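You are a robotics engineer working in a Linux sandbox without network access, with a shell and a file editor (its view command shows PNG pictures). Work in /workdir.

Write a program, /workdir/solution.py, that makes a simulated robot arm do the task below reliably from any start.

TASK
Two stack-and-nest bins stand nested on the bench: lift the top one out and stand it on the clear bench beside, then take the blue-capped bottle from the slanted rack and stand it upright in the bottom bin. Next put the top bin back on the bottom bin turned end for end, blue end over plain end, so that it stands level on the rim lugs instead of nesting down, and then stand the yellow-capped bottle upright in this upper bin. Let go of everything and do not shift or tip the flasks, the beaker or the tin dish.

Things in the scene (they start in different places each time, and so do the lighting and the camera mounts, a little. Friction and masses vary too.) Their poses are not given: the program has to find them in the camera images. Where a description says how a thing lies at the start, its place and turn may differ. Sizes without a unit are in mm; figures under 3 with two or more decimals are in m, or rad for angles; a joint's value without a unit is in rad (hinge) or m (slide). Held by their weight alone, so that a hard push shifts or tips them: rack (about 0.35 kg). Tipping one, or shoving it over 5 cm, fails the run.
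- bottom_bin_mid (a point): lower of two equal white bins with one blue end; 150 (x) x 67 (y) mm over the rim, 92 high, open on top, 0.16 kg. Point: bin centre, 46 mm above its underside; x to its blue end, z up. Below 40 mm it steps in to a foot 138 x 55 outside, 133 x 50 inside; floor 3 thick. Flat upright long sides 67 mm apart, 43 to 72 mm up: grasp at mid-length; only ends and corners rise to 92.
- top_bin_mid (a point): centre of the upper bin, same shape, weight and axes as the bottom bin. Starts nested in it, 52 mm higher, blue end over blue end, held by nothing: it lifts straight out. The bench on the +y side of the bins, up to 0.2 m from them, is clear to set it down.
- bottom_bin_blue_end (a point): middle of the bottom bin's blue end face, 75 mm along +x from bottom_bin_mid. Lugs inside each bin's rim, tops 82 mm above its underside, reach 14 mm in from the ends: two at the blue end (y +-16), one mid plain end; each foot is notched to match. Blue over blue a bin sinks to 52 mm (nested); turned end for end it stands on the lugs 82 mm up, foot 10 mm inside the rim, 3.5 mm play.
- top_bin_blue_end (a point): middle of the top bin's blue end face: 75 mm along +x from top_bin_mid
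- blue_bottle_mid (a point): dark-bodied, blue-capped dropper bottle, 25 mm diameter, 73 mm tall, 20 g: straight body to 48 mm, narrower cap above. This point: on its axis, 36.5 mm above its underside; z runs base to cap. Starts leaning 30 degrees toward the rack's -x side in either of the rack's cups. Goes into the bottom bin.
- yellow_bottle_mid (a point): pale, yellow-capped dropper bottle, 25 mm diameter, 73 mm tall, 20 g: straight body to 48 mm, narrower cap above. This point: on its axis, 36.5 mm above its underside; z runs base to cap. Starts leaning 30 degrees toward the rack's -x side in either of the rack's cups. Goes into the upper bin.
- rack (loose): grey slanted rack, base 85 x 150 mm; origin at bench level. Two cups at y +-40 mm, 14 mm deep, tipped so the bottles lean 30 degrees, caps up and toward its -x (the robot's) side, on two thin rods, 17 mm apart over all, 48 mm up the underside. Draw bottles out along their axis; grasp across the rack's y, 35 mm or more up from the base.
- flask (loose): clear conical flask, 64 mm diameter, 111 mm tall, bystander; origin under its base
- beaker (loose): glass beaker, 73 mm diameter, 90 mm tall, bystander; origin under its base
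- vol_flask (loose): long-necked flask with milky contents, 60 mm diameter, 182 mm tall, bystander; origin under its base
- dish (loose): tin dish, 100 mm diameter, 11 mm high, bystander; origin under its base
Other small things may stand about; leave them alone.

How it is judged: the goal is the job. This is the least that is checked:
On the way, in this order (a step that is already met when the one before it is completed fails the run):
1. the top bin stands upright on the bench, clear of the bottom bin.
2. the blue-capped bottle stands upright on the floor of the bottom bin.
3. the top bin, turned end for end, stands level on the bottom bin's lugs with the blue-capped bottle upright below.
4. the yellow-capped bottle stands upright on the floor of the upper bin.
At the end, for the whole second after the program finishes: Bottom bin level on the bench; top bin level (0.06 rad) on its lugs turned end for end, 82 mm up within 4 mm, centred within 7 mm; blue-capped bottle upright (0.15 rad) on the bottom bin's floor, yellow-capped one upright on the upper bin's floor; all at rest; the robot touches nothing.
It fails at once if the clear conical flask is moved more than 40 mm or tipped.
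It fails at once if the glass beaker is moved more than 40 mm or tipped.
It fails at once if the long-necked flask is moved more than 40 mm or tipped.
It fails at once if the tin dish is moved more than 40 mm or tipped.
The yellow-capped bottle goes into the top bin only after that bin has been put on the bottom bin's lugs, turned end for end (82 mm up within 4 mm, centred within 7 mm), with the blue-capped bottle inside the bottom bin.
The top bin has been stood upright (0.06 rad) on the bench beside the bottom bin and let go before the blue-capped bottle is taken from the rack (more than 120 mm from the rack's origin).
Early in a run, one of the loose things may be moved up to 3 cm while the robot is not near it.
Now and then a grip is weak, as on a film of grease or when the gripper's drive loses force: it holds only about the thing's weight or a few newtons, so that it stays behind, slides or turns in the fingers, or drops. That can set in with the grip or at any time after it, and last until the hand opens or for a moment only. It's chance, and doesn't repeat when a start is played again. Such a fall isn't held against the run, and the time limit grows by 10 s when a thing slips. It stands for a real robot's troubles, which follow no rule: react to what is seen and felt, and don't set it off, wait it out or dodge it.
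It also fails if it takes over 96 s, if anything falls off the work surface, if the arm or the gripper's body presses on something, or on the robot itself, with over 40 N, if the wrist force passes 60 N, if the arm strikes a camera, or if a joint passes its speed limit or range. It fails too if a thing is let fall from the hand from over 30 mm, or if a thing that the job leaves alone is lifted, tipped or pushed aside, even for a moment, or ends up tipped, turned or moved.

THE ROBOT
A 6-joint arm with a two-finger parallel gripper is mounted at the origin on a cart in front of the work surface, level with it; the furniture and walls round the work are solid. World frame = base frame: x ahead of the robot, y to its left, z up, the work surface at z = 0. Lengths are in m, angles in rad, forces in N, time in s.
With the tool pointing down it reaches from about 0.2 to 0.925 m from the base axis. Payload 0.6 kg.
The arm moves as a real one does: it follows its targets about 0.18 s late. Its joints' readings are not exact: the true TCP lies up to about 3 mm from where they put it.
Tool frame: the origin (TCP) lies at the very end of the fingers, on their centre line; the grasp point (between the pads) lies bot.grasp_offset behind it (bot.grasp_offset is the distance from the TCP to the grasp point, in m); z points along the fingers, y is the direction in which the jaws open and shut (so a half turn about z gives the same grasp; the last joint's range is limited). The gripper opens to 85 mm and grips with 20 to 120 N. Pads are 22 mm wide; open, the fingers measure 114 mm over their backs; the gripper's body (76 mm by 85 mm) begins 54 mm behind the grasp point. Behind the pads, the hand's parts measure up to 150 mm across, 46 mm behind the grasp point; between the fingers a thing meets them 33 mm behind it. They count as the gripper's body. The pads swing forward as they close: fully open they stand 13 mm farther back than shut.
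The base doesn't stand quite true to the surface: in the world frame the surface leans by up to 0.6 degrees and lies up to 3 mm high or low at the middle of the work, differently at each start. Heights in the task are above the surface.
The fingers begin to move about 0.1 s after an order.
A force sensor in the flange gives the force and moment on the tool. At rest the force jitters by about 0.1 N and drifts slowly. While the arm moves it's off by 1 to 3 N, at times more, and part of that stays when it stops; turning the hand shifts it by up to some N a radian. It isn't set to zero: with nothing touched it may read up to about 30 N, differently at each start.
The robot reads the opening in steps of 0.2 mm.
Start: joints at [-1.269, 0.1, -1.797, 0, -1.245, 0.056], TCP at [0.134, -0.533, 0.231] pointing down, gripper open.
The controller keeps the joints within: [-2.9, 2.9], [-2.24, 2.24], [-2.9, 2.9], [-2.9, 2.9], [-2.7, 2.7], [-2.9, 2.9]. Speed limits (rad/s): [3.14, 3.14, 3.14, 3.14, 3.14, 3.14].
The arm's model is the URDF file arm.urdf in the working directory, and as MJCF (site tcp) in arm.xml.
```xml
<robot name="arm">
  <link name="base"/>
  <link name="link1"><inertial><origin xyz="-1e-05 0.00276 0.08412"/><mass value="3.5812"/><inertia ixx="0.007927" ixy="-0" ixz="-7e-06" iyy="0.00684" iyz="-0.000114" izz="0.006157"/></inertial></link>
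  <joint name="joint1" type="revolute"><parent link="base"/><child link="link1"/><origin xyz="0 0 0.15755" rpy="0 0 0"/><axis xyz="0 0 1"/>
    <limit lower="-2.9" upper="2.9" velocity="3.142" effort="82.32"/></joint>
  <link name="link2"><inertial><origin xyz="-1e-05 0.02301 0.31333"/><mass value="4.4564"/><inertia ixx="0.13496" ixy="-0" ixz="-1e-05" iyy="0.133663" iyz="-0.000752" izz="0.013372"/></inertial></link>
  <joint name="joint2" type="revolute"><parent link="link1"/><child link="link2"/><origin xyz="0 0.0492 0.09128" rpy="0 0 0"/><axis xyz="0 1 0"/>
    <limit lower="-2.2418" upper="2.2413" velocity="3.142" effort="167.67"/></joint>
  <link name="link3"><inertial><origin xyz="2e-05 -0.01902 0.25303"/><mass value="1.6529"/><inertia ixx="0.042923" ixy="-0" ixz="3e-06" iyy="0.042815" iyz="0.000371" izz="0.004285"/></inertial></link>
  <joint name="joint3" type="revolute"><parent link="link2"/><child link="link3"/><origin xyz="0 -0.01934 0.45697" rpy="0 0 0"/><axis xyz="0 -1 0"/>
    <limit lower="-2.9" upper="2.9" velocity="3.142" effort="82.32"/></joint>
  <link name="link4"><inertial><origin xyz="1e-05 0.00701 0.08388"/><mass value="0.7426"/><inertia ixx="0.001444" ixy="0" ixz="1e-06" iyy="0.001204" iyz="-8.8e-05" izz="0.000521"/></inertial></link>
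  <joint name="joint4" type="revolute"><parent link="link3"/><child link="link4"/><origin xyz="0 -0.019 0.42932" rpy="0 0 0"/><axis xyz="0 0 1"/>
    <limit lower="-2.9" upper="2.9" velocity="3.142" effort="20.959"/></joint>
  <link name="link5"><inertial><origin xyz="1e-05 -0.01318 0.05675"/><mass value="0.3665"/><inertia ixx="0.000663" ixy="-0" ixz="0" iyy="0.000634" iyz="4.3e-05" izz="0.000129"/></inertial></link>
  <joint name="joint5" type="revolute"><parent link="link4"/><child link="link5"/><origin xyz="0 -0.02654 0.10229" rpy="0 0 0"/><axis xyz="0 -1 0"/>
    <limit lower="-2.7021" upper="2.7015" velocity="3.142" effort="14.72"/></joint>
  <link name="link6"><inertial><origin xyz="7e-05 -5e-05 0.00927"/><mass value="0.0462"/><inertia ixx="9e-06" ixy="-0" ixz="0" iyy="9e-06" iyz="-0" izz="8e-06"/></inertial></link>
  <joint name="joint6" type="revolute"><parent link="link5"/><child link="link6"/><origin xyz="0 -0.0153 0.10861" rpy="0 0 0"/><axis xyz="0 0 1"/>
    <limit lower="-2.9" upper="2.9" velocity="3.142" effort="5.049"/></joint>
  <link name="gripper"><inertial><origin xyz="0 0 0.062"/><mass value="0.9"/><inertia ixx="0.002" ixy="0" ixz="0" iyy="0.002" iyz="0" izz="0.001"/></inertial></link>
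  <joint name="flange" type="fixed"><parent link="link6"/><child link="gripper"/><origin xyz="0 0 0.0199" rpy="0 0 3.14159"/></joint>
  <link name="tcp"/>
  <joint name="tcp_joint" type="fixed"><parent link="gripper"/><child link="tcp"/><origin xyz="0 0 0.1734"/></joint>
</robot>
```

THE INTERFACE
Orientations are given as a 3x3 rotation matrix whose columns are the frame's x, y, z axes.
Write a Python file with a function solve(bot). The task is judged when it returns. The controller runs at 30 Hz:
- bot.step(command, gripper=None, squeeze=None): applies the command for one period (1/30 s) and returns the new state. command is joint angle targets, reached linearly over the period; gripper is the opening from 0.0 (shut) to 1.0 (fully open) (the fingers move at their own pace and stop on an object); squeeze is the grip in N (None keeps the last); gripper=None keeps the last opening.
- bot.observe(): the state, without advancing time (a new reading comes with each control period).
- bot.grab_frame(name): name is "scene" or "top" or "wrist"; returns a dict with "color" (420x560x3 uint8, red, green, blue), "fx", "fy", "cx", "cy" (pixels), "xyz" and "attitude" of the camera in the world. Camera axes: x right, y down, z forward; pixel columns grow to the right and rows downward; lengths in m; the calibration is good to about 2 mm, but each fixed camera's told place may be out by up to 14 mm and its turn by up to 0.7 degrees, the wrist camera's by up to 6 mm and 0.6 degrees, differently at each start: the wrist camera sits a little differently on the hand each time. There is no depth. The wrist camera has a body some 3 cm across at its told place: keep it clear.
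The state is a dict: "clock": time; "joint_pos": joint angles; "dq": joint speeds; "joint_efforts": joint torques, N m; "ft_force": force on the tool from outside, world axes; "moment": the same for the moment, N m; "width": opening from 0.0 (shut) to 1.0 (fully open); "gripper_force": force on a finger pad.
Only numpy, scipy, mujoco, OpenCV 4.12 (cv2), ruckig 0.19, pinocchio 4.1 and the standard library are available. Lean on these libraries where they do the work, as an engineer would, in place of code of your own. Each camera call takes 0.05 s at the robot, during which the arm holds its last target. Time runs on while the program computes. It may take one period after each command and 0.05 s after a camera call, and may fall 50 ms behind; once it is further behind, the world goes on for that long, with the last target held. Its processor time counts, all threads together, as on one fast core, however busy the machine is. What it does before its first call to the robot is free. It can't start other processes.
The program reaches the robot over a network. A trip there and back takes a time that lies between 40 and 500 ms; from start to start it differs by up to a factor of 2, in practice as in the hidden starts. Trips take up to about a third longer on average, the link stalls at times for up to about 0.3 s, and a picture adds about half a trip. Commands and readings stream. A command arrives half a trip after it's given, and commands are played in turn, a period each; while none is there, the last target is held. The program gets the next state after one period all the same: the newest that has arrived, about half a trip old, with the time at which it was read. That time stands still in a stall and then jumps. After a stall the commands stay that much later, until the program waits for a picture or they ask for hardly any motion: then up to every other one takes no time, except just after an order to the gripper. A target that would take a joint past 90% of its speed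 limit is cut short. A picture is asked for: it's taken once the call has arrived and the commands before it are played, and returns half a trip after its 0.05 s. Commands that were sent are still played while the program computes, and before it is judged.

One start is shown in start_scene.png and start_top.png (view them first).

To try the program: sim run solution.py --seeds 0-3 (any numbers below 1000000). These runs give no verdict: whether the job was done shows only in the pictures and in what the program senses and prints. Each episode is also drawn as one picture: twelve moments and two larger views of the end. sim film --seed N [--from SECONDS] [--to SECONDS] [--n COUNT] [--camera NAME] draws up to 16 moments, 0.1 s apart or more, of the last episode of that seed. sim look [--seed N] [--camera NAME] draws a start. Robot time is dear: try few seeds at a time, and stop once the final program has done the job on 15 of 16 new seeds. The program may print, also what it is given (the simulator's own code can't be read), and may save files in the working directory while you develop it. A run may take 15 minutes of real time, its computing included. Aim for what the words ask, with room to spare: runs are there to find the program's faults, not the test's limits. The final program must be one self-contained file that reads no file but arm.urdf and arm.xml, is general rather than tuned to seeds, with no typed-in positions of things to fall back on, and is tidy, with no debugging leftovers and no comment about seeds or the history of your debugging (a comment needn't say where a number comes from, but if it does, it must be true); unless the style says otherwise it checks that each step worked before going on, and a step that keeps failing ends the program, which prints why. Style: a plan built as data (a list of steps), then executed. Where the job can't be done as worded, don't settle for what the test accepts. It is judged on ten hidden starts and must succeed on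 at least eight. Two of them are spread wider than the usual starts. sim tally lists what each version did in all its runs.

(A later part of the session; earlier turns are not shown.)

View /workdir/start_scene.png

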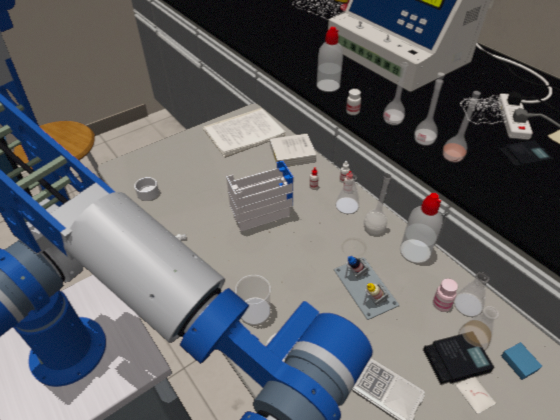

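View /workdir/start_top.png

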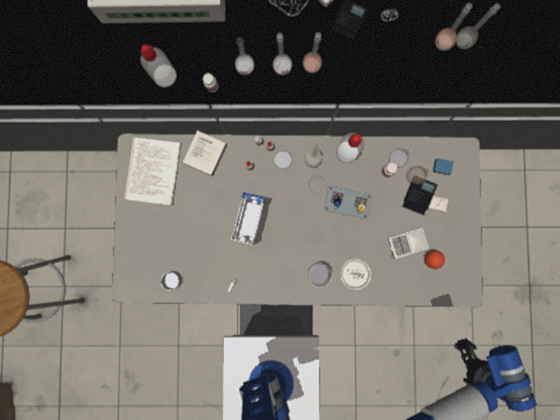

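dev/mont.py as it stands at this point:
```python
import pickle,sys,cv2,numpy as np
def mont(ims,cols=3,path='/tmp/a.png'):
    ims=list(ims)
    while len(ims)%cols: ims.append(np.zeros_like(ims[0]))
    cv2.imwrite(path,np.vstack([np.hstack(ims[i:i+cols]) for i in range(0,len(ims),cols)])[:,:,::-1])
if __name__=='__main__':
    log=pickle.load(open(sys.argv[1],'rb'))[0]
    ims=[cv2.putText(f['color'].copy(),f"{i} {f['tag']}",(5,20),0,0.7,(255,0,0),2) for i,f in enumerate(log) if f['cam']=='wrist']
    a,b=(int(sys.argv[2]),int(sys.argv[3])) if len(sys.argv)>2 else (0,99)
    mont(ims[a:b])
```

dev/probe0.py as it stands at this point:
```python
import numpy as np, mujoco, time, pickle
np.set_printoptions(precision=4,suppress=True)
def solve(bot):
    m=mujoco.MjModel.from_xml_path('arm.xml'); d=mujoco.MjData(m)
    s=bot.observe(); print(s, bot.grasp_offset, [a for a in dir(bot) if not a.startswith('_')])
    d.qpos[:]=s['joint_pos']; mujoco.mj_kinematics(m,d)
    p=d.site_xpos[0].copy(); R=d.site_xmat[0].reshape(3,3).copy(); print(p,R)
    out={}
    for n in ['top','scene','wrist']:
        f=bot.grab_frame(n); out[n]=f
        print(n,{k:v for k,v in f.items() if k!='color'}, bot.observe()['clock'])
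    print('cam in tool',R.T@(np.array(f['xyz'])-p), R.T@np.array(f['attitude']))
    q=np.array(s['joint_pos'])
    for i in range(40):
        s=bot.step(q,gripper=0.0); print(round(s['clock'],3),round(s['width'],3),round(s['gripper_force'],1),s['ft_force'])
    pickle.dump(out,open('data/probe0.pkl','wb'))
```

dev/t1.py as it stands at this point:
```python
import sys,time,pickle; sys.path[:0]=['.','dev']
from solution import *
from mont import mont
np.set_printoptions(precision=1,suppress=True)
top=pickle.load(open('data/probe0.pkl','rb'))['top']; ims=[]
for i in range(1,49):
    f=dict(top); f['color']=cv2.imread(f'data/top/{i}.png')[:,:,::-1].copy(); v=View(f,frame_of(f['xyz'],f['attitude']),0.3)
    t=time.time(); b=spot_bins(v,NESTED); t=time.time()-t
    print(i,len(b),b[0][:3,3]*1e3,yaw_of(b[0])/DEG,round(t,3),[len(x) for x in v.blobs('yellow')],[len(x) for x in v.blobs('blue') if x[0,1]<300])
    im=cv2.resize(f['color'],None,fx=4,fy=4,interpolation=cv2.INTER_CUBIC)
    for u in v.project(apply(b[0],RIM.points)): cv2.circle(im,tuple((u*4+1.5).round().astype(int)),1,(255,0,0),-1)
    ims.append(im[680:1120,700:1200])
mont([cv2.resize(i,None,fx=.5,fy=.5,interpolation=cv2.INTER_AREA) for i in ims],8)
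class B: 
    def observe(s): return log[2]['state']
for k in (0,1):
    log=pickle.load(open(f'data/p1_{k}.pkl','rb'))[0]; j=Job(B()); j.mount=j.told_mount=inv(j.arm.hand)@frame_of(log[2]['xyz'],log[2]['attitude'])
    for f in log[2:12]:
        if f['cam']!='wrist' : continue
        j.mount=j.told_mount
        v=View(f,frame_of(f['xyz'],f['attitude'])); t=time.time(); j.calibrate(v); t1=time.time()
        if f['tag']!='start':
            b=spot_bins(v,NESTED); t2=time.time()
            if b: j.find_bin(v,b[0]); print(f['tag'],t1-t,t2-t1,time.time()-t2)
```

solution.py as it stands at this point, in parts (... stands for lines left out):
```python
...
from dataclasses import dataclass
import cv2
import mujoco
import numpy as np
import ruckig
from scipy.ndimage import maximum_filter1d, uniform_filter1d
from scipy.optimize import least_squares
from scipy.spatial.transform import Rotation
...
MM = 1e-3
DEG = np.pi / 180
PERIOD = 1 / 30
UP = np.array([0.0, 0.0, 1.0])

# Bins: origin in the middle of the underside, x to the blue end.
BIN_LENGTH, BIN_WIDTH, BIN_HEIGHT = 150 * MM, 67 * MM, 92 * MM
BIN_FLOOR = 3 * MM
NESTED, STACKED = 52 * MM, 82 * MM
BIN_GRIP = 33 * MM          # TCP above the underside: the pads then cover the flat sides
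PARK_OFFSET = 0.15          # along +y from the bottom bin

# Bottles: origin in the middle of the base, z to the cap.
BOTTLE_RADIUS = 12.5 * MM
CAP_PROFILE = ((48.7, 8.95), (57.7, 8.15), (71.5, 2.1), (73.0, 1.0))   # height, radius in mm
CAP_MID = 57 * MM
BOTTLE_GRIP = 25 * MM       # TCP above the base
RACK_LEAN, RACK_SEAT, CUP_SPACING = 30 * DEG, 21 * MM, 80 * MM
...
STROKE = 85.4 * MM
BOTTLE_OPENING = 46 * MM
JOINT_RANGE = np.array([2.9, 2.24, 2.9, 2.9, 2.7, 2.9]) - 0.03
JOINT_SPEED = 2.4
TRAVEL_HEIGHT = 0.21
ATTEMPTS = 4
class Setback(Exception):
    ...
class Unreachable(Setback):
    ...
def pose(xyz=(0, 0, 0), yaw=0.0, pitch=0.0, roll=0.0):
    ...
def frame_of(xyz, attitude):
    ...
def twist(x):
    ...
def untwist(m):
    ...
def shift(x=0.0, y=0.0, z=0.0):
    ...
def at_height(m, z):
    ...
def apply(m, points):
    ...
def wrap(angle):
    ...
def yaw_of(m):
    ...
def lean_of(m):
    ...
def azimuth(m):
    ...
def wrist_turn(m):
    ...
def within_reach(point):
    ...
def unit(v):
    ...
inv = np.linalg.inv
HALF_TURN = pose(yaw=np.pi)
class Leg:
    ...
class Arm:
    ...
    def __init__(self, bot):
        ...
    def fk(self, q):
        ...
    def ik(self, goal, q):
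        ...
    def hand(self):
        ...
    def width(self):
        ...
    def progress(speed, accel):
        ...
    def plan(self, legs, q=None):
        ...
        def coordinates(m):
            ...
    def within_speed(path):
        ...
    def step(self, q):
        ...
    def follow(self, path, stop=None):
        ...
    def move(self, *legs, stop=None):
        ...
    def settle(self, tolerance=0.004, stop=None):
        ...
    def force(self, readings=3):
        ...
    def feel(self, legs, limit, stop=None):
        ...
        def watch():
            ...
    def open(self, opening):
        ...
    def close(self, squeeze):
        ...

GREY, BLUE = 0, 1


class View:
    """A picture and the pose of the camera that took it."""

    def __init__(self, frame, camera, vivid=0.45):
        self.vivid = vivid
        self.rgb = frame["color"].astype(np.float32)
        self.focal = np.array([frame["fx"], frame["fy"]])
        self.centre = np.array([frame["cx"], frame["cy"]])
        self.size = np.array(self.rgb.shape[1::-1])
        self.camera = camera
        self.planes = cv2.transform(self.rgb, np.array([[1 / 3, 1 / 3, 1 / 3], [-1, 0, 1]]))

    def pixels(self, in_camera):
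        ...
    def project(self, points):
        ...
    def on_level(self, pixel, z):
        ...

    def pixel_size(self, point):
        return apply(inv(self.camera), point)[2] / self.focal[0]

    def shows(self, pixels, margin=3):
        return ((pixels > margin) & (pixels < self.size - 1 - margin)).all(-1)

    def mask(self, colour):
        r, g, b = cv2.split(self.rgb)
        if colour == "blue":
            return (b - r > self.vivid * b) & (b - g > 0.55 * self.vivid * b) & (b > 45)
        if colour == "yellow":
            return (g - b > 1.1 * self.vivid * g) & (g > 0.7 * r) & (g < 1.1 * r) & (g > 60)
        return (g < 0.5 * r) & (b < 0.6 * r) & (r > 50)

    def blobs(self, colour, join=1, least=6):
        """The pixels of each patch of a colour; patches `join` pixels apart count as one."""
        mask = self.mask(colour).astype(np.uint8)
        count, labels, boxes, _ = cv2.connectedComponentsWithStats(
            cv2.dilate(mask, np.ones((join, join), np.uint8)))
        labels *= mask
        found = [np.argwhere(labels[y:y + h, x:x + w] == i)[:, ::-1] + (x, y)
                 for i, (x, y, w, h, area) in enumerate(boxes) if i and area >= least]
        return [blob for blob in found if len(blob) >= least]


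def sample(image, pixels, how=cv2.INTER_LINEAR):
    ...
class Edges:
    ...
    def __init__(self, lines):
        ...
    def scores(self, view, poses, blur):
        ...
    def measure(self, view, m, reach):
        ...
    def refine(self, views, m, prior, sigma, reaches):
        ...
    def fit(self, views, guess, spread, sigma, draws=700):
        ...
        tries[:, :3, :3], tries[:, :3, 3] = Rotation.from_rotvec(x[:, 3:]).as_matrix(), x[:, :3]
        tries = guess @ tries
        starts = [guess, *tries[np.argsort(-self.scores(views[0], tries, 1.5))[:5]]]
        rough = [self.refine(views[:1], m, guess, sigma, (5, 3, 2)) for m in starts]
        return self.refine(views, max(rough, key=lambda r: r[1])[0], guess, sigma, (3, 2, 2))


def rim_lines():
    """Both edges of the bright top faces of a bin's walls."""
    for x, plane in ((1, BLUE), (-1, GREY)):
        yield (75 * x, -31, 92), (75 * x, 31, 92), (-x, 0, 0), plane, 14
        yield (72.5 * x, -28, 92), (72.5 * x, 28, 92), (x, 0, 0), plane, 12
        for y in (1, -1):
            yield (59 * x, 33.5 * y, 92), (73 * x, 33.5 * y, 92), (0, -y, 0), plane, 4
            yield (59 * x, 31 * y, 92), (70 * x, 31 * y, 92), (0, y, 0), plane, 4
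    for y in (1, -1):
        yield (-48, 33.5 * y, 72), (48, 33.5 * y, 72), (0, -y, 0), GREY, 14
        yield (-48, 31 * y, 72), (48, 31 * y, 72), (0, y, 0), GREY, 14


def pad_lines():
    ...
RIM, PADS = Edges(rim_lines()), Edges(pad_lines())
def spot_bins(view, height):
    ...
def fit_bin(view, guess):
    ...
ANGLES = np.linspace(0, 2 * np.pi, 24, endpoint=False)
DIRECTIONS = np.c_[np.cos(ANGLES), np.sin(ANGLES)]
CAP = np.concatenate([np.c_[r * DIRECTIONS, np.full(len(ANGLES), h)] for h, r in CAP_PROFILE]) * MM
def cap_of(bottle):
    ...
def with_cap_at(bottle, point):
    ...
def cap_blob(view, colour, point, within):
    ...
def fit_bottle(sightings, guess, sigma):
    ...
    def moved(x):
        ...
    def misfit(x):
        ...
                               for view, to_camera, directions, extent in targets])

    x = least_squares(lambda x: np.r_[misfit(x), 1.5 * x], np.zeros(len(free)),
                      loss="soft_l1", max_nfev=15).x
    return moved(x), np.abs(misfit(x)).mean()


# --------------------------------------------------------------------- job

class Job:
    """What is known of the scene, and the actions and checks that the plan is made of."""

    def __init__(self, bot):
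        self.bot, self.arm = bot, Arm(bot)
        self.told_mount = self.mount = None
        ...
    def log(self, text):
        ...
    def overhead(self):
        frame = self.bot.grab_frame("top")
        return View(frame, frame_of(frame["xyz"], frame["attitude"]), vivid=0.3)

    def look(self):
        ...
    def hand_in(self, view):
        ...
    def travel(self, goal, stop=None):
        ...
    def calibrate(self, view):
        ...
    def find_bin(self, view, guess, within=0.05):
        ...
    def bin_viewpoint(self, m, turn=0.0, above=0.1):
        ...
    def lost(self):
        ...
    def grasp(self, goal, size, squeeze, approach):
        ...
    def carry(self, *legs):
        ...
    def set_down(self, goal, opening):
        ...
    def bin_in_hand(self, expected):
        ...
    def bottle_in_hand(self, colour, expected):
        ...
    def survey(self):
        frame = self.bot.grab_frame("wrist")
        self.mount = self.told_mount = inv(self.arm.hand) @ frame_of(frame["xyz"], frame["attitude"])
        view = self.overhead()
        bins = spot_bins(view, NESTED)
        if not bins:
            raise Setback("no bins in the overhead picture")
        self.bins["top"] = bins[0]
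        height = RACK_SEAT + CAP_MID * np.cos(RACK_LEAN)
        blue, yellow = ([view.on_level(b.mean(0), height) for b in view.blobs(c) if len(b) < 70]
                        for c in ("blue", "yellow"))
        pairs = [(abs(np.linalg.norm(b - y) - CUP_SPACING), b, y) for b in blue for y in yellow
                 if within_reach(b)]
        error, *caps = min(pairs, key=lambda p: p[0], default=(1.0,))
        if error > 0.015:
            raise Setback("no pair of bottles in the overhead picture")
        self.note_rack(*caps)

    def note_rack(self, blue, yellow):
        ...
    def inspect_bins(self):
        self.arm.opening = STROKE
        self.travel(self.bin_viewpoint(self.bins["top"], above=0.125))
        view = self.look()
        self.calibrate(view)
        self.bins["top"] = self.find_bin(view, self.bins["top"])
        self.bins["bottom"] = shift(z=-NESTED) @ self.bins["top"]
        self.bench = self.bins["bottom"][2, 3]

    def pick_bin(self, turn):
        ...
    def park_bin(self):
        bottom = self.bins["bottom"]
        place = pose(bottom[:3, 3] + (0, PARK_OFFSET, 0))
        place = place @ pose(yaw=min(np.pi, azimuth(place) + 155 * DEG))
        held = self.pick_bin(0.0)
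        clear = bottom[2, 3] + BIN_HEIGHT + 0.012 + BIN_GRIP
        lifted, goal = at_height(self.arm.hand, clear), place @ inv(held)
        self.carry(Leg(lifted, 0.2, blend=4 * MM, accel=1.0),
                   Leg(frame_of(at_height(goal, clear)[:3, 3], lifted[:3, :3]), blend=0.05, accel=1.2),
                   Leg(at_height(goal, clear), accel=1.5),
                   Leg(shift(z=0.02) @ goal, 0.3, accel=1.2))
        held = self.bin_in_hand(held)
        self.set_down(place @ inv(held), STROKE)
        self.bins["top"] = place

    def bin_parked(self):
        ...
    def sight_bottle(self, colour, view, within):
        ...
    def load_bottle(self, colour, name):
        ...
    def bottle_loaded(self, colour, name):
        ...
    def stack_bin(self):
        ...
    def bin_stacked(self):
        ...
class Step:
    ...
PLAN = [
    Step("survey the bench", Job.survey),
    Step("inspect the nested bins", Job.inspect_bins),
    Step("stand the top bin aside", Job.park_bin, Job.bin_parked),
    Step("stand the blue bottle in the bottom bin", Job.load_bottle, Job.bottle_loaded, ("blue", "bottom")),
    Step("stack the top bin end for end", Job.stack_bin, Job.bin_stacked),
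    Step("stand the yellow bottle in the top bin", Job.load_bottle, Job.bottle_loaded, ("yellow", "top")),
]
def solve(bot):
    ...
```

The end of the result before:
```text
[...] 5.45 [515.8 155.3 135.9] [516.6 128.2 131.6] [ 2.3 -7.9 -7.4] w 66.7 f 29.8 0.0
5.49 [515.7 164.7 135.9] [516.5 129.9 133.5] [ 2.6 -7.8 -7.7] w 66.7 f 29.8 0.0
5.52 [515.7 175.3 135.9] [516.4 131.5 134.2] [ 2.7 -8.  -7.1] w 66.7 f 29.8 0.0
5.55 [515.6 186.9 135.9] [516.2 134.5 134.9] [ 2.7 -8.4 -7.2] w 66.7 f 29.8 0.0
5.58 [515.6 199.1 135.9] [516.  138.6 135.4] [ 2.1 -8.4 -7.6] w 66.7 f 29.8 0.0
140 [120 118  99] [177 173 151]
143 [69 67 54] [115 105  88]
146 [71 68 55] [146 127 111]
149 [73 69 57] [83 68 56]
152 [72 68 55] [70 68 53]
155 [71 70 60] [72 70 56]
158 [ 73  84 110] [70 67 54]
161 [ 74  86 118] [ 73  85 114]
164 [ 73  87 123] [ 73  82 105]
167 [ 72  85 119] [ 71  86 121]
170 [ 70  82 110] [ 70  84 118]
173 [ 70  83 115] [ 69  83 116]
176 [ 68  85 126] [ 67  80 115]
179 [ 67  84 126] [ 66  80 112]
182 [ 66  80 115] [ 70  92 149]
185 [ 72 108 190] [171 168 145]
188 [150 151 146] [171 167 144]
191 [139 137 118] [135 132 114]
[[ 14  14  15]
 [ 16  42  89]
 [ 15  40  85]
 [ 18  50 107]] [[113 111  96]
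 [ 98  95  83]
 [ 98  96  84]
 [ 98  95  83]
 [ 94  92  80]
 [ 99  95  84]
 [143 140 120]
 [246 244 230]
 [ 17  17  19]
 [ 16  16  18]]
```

```bash
cd /workdir; python3 - <<'E'
s=open('solution.py').read()
a=s.index("    def mask(self, colour):"); b=s.index("    def blobs(")
s=s[:a]+'''    def mask(self, colour):
        """Where a colour is, cut at half its nearby strength so that blur does not widen it."""
        r, g, b = cv2.split(self.rgb)
        if colour == "blue":
            strength = b - (r + g) / 2
            vivid = (strength > 0.17 * (b + 40)) & (b - g > 0.5 * strength)
        elif colour == "yellow":
            strength = np.minimum(r, g) - b
            vivid = (strength > 0.33 * (g + 40)) & (g > 0.68 * r)
        else:
            strength = r - np.maximum(g, b)
            vivid = strength > 0.25 * (r + 40)
        return vivid & (strength > 0.4 * cv2.dilate(strength, np.ones((3, 3), np.uint8)))

'''+s[b:]
s=s.replace('''camera, vivid=0.45):
        self.vivid = vivid
''','''camera):
''').replace(", vivid=0.3)",")")
s=s.replace('''def rim_lines():''','''class Clutter:
    """How unlike bare bench each place looks from overhead; shadows count for little."""

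    def __init__(self, view):
        self.view, self.offset = view, np.zeros(3)
        x, y = np.meshgrid(np.linspace(0.3, 0.65, 30), np.linspace(-0.4, 0.4, 60))
        bench = np.median(sample(view.rgb, view.project(np.dstack([x, y, 0 * x]))), axis=(0, 1))
        ratio = cv2.GaussianBlur(view.rgb, (0, 0), 0.8) / bench.astype(np.float32)
        light = ratio.mean(2)
        tint = np.ptp(ratio, axis=2) / (light + 0.3)
        self.map = np.maximum.reduce([np.clip(6 * (light - 1.1), 0, 1), np.clip(12 * (tint - 0.07), 0, 1),
                                      np.clip(2 * (0.92 - light), 0, 0.15), light < 0.25])

    def under(self, points):
        on_bench = (points - self.offset) * (1, 1, 0)
        return sample(self.map, self.view.project(on_bench)[None]).mean()


def patch(length, width):
    """A grid of points on a centred rectangle."""
    x, y = np.meshgrid(np.linspace(-0.5, 0.5, 25) * length, np.linspace(-0.5, 0.5, 15) * width)
    return np.c_[x.ravel(), y.ravel(), np.zeros(x.size)]


def rim_lines():''')
s=s.replace('''        self.bins["top"] = bins[0]
''','''        self.bins["top"], self.clutter = bins[0], Clutter(view)
''')
s=s.replace('''        self.bins["top"] = self.find_bin(view, self.bins["top"])
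        self.bins["bottom"] =''','''        rough, self.bins["top"] = self.bins["top"], self.find_bin(view, self.bins["top"])
        self.clutter.offset = self.bins["top"][:3, 3] - rough[:3, 3]
        self.bins["bottom"] =''')
s=s.replace('''        place = pose(bottom[:3, 3] + (0, PARK_OFFSET, 0))
        place = place @ pose(yaw=min(np.pi, azimuth(place) + 155 * DEG))
''','''        place = parking_place(bottom, self.clutter)
''')
s=s.replace('''# --------------------------------------------------------------------- job
''','''def bin_gap(a, b):
    """The clear distance between two upright bins, seen from above."""
    def one_way(m):
        corners = apply(m, np.array([(1, 1, 0), (1, -1, 0), (-1, 1, 0), (-1, -1, 0)]) * BIN_HALF)[:, :2]
        return (np.maximum(corners.min(0), -corners.max(0)) - BIN_HALF[:2]).max()

    return max(one_way(inv(a) @ b), one_way(inv(b) @ a))


def parking_place(bottom, clutter):
    """Where on the +y side to stand the top bin, already turned about end for end."""
    footprint, options = patch(BIN_LENGTH + 0.04, BIN_WIDTH + 0.04), []
    for x in np.arange(-0.08, 0.061, 0.01):
        for y in np.arange(0.12, 0.161, 0.01):
            place = shift(*(bottom[:3, 3] + (x, y, 0)))
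            place = place @ pose(yaw=min(np.pi, azimuth(place) + 155 * DEG))
            squeeze = max(0.0, 0.045 - bin_gap(place, bottom))
            cost = clutter.under(apply(place, footprint)) + 5 * squeeze + 0.3 * np.hypot(x, y - 0.14)
            options.append((cost, place))
    return min(options, key=lambda o: o[0])[1]


# --------------------------------------------------------------------- job
''')
s=s.replace("PARK_OFFSET = 0.15          # along +y from the bottom bin\n","").replace("BIN_FLOOR = 3","BIN_HALF = np.array([BIN_LENGTH, BIN_WIDTH, 0]) / 2\nBIN_FLOOR = 3")
open('solution.py','w').write(s)
E
cat > dev/t2.py <<'E'
import sys,time,pickle; sys.path[:0]=['.','dev']
from solution import *
from mont import mont
np.set_printoptions(precision=1,suppress=True)
top=pickle.load(open('data/probe0.pkl','rb'))['top']; ims=[]; w=pickle.load(open('data/r_0.pkl','rb'))[0][0]
class B:
    def observe(s): return w['state']
    def grab_frame(s,n): return f if n=='top' else w
for i in range(1,49):
    f=dict(top); f['color']=cv2.imread(f'data/top/{i}.png')[:,:,::-1].copy(); j=Job(B()); j.survey(); v=j.clutter.view
    t=time.time(); p=parking_place(shift(z=-NESTED)@j.bins['top'],j.clutter); t=time.time()-t
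    print(i,j.bins['top'][:2,3]*1e3,round(yaw_of(j.bins['top'])/DEG),(p-j.bins['top'])[:2,3]*1e3,cap_of(j.bottles['blue'])*1e3,cap_of(j.bottles['yellow'])*1e3,round(j.rack_yaw/DEG),round(t,3))
    im=f['color'].copy(); im[...,1]=im[...,1]*(1-j.clutter.map)
    cv2.polylines(im,[v.project(apply(p,np.array([(1,1,0),(1,-1,0),(-1,-1,0),(-1,1,0)])*BIN_HALF)).round().astype(np.int32)],True,(0,255,0))
    ims.append(im[130:310,120:440])
mont(ims,6)
E
OMP_NUM_THREADS=1 python3 dev/t2.py
```

View /tmp/a.png

```text
1 [504.1 140.8] 27 [  0. 150.] [ 545.7 -218.6   70.4] [ 550.  -298.2   70.4] 3 0.008
2 [488.1  67.9] -24 [ -0. 140.] [ 480.1 -285.4   70.4] [ 504.4 -211.6   70.4] -18 0.008
3 [488.6  67.4] 6 [ -0. 140.] [ 538.6 -225.4   70.4] [ 530.9 -304.5   70.4] -6 0.008
4 [475.5  84.2] -33 [ -0. 150.] [ 581.6 -127.4   70.4] [ 585.3 -206.5   70.4] 3 0.008
5 [477.3 178.2] -6 [-10. 140.] [ 489.4 -238.8   70.4] [ 509.  -163.6   70.4] -15 0.008
6 [533.3 147.4] -18 [-20. 140.] [ 514.9 -261.2   70.4] [ 501.6 -184.    70.4] 10 0.008
7 [516.  205.5] -24 [-40. 140.] [ 565.2 -165.8   70.4] [ 560.  -245.1   70.4] -4 0.008
8 [509.  122.5] 6 [  0. 140.] [ 504.8 -148.1   70.4] [ 494.5 -226.1   70.4] -7 0.008
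9 [468.4 116.8] 27 [ -0. 150.] [ 464.4 -309.6   70.4] [ 486.2 -234.9   70.4] -16 0.007
10 [475.9  92.9] -21 [ -0. 140.] [ 541.3 -135.6   70.4] [ 535.1 -212.3   70.4] -5 0.007
11 [429.8 159.5] -18 [ -0. 140.] [ 515.3 -235.    70.4] [ 498.6 -314.6   70.4] -12 0.008
12 [428.6 201.7] -6 [ 30. 140.] [ 572.  -213.8   70.4] [ 566.4 -136.5   70.4] 4 0.008
13 [475.2 156.6] -3 [ -0. 140.] [ 608.4 -228.6   70.4] [ 586.4 -152.5   70.4] 16 0.008
14 [526.6 115.8] 15 [  0. 140.] [ 536.8 -154.7   70.4] [ 524.4 -234.    70.4] -9 0.008
15 [444.3 148.5] -18 [ -0. 140.] [ 462.3 -122.6   70.4] [ 474.1 -202.1   70.4] 8 0.008
16 [506.4 114.7] -21 [  0. 140.] [ 557.4 -255.9   70.4] [ 555.4 -178.1   70.4] 1 0.008
17 [459.4  51.5] -18 [ -0. 140.] [ 533.1 -221.3   70.4] [ 537.1 -302.1   70.4] 3 0.009
18 [459.9 149.4] -15 [ -0. 140.] [ 503.5 -245.1   70.4] [ 504.6 -323.9   70.4] 1 0.008
19 [470.1 105.2] -30 [ -0. 150.] [ 472.  -191.1   70.4] [ 462.9 -269.8   70.4] -7 0.008
20 [497.3  72.4] -6 [-20. 160.] [ 551.2 -226.9   70.4] [ 561.6 -149.    70.4] -8 0.008
21 [535.7 156. ] -21 [-70. 150.] [ 520.5 -198.5   70.4] [ 515.1 -121.1   70.4] 4 0.009
22 [475.7 100. ] 18 [ -0. 140.] [ 504.9 -177.4   70.4] [ 478.6 -251.2   70.4] -20 0.008
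23 [560.8 137.9] -18 [  0. 140.] [ 564.1 -212.2   70.4] [ 568.6 -136.    70.4] -3 0.008
24 [511.9  93.4] -12 [  0. 140.] [ 598.4 -211.7   70.4] [ 597.6 -132.1   70.4] 1 0.008
25 [469.9  55.2] -3 [ -0. 140.] [ 494.  -232.5   70.4] [ 505.6 -309.3   70.4] 9 0.007
26 [421. 124.] 9 [ -0. 140.] [ 496.  -173.7   70.4] [ 492.4 -252.7   70.4] -3 0.008
27 [549.2 154.8] -3 [  0. 130.] [ 471.2 -236.    70.4] [ 498.3 -163.3   70.4] -20 0.008
28 [525.5 179.8] -30 [-60. 150.] [ 589.3 -181.9   70.4] [ 563.1 -107.2   70.4] 19 0.008
29 [398.1 163.9] 3 [ 30. 140.] [ 479.5 -197.    70.4] [ 488.5 -276.2   70.4] 6 0.009
30 [488.9 116. ] 0 [ -0. 160.] [ 491.  -208.7   70.4] [ 485.4 -130.1   70.4] 4 0.008
31 [503.6  19.2] 0 [  0. 140.] [ 495.7 -146.9   70.4] [ 519.5 -221.9   70.4] 18 0.008
32 [489.1  85.3] -9 [ -0. 140.] [ 514.1 -162.9   70.4] [ 508.9 -240.6   70.4] -4 0.008
33 [507.4 110. ] -12 [  0. 150.] [ 517.9 -166.1   70.4] [ 494.6 -241.7   70.4] -17 0.008
34 [427.1 150.2] 6 [ 20. 140.] [ 482.7 -110.1   70.4] [ 492.2 -189.4   70.4] 7 0.008
35 [428.1 124.3] 24 [ -0. 140.] [ 501.1 -125.3   70.4] [ 485.9 -202.8   70.4] -11 0.008
36 [491.3  91.8] -15 [ -0. 140.] [ 486.6 -281.8   70.4] [ 489.9 -203.1   70.4] -2 0.008
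37 [452.3  70. ] -3 [ -0. 140.] [ 534.7 -251.8   70.4] [ 518.  -175.6   70.4] 12 0.008
38 [465.8 125.5] 3 [ -0. 140.] [ 499.8 -226.2   70.4] [ 477.5 -304.6   70.4] -16 0.008
39 [496.1  57.6] -12 [ -0. 140.] [ 616.8 -228.7   70.4] [ 612.6 -307.8   70.4] -3 0.008
40 [476.1  97.4] -36 [ -0. 150.] [ 516.1 -242.9   70.4] [ 536.9 -165.7   70.4] -15 0.008
41 [540.3 170.4] 24 [-80. 120.] [ 509.  -209.    70.4] [ 495.4 -132.4   70.4] 10 0.009
42 [509.1  91.3] 9 [  0. 140.] [ 508.6 -201.7   70.4] [ 517.5 -280.6   70.4] 6 0.008
43 [505.7   7.8] 15 [ 10. 140.] [ 473.6 -192.8   70.4] [ 490.9 -270.1   70.4] 13 0.007
44 [495.1  39.9] 30 [ -0. 150.] [ 585.6 -256.    70.4] [ 580.5 -178.    70.4] 4 0.008
45 [492.9  88.1] -3 [ -0. 140.] [ 554.3 -144.7   70.4] [ 573.1 -222.2   70.4] 14 0.008
46 [520.8  99.4] 15 [  0. 140.] [ 533.9 -256.9   70.4] [ 537.2 -177.    70.4] -2 0.008
47 [444.5 146.7] -24 [ -0. 140.] [ 537.4 -360.3   70.4] [ 521.7 -281.    70.4] 11 0.007
48 [409.4  97.2] -3 [ -0. 140.] [ 553.8 -242.2   70.4] [ 530.1 -318.    70.4] -17 0.008
```

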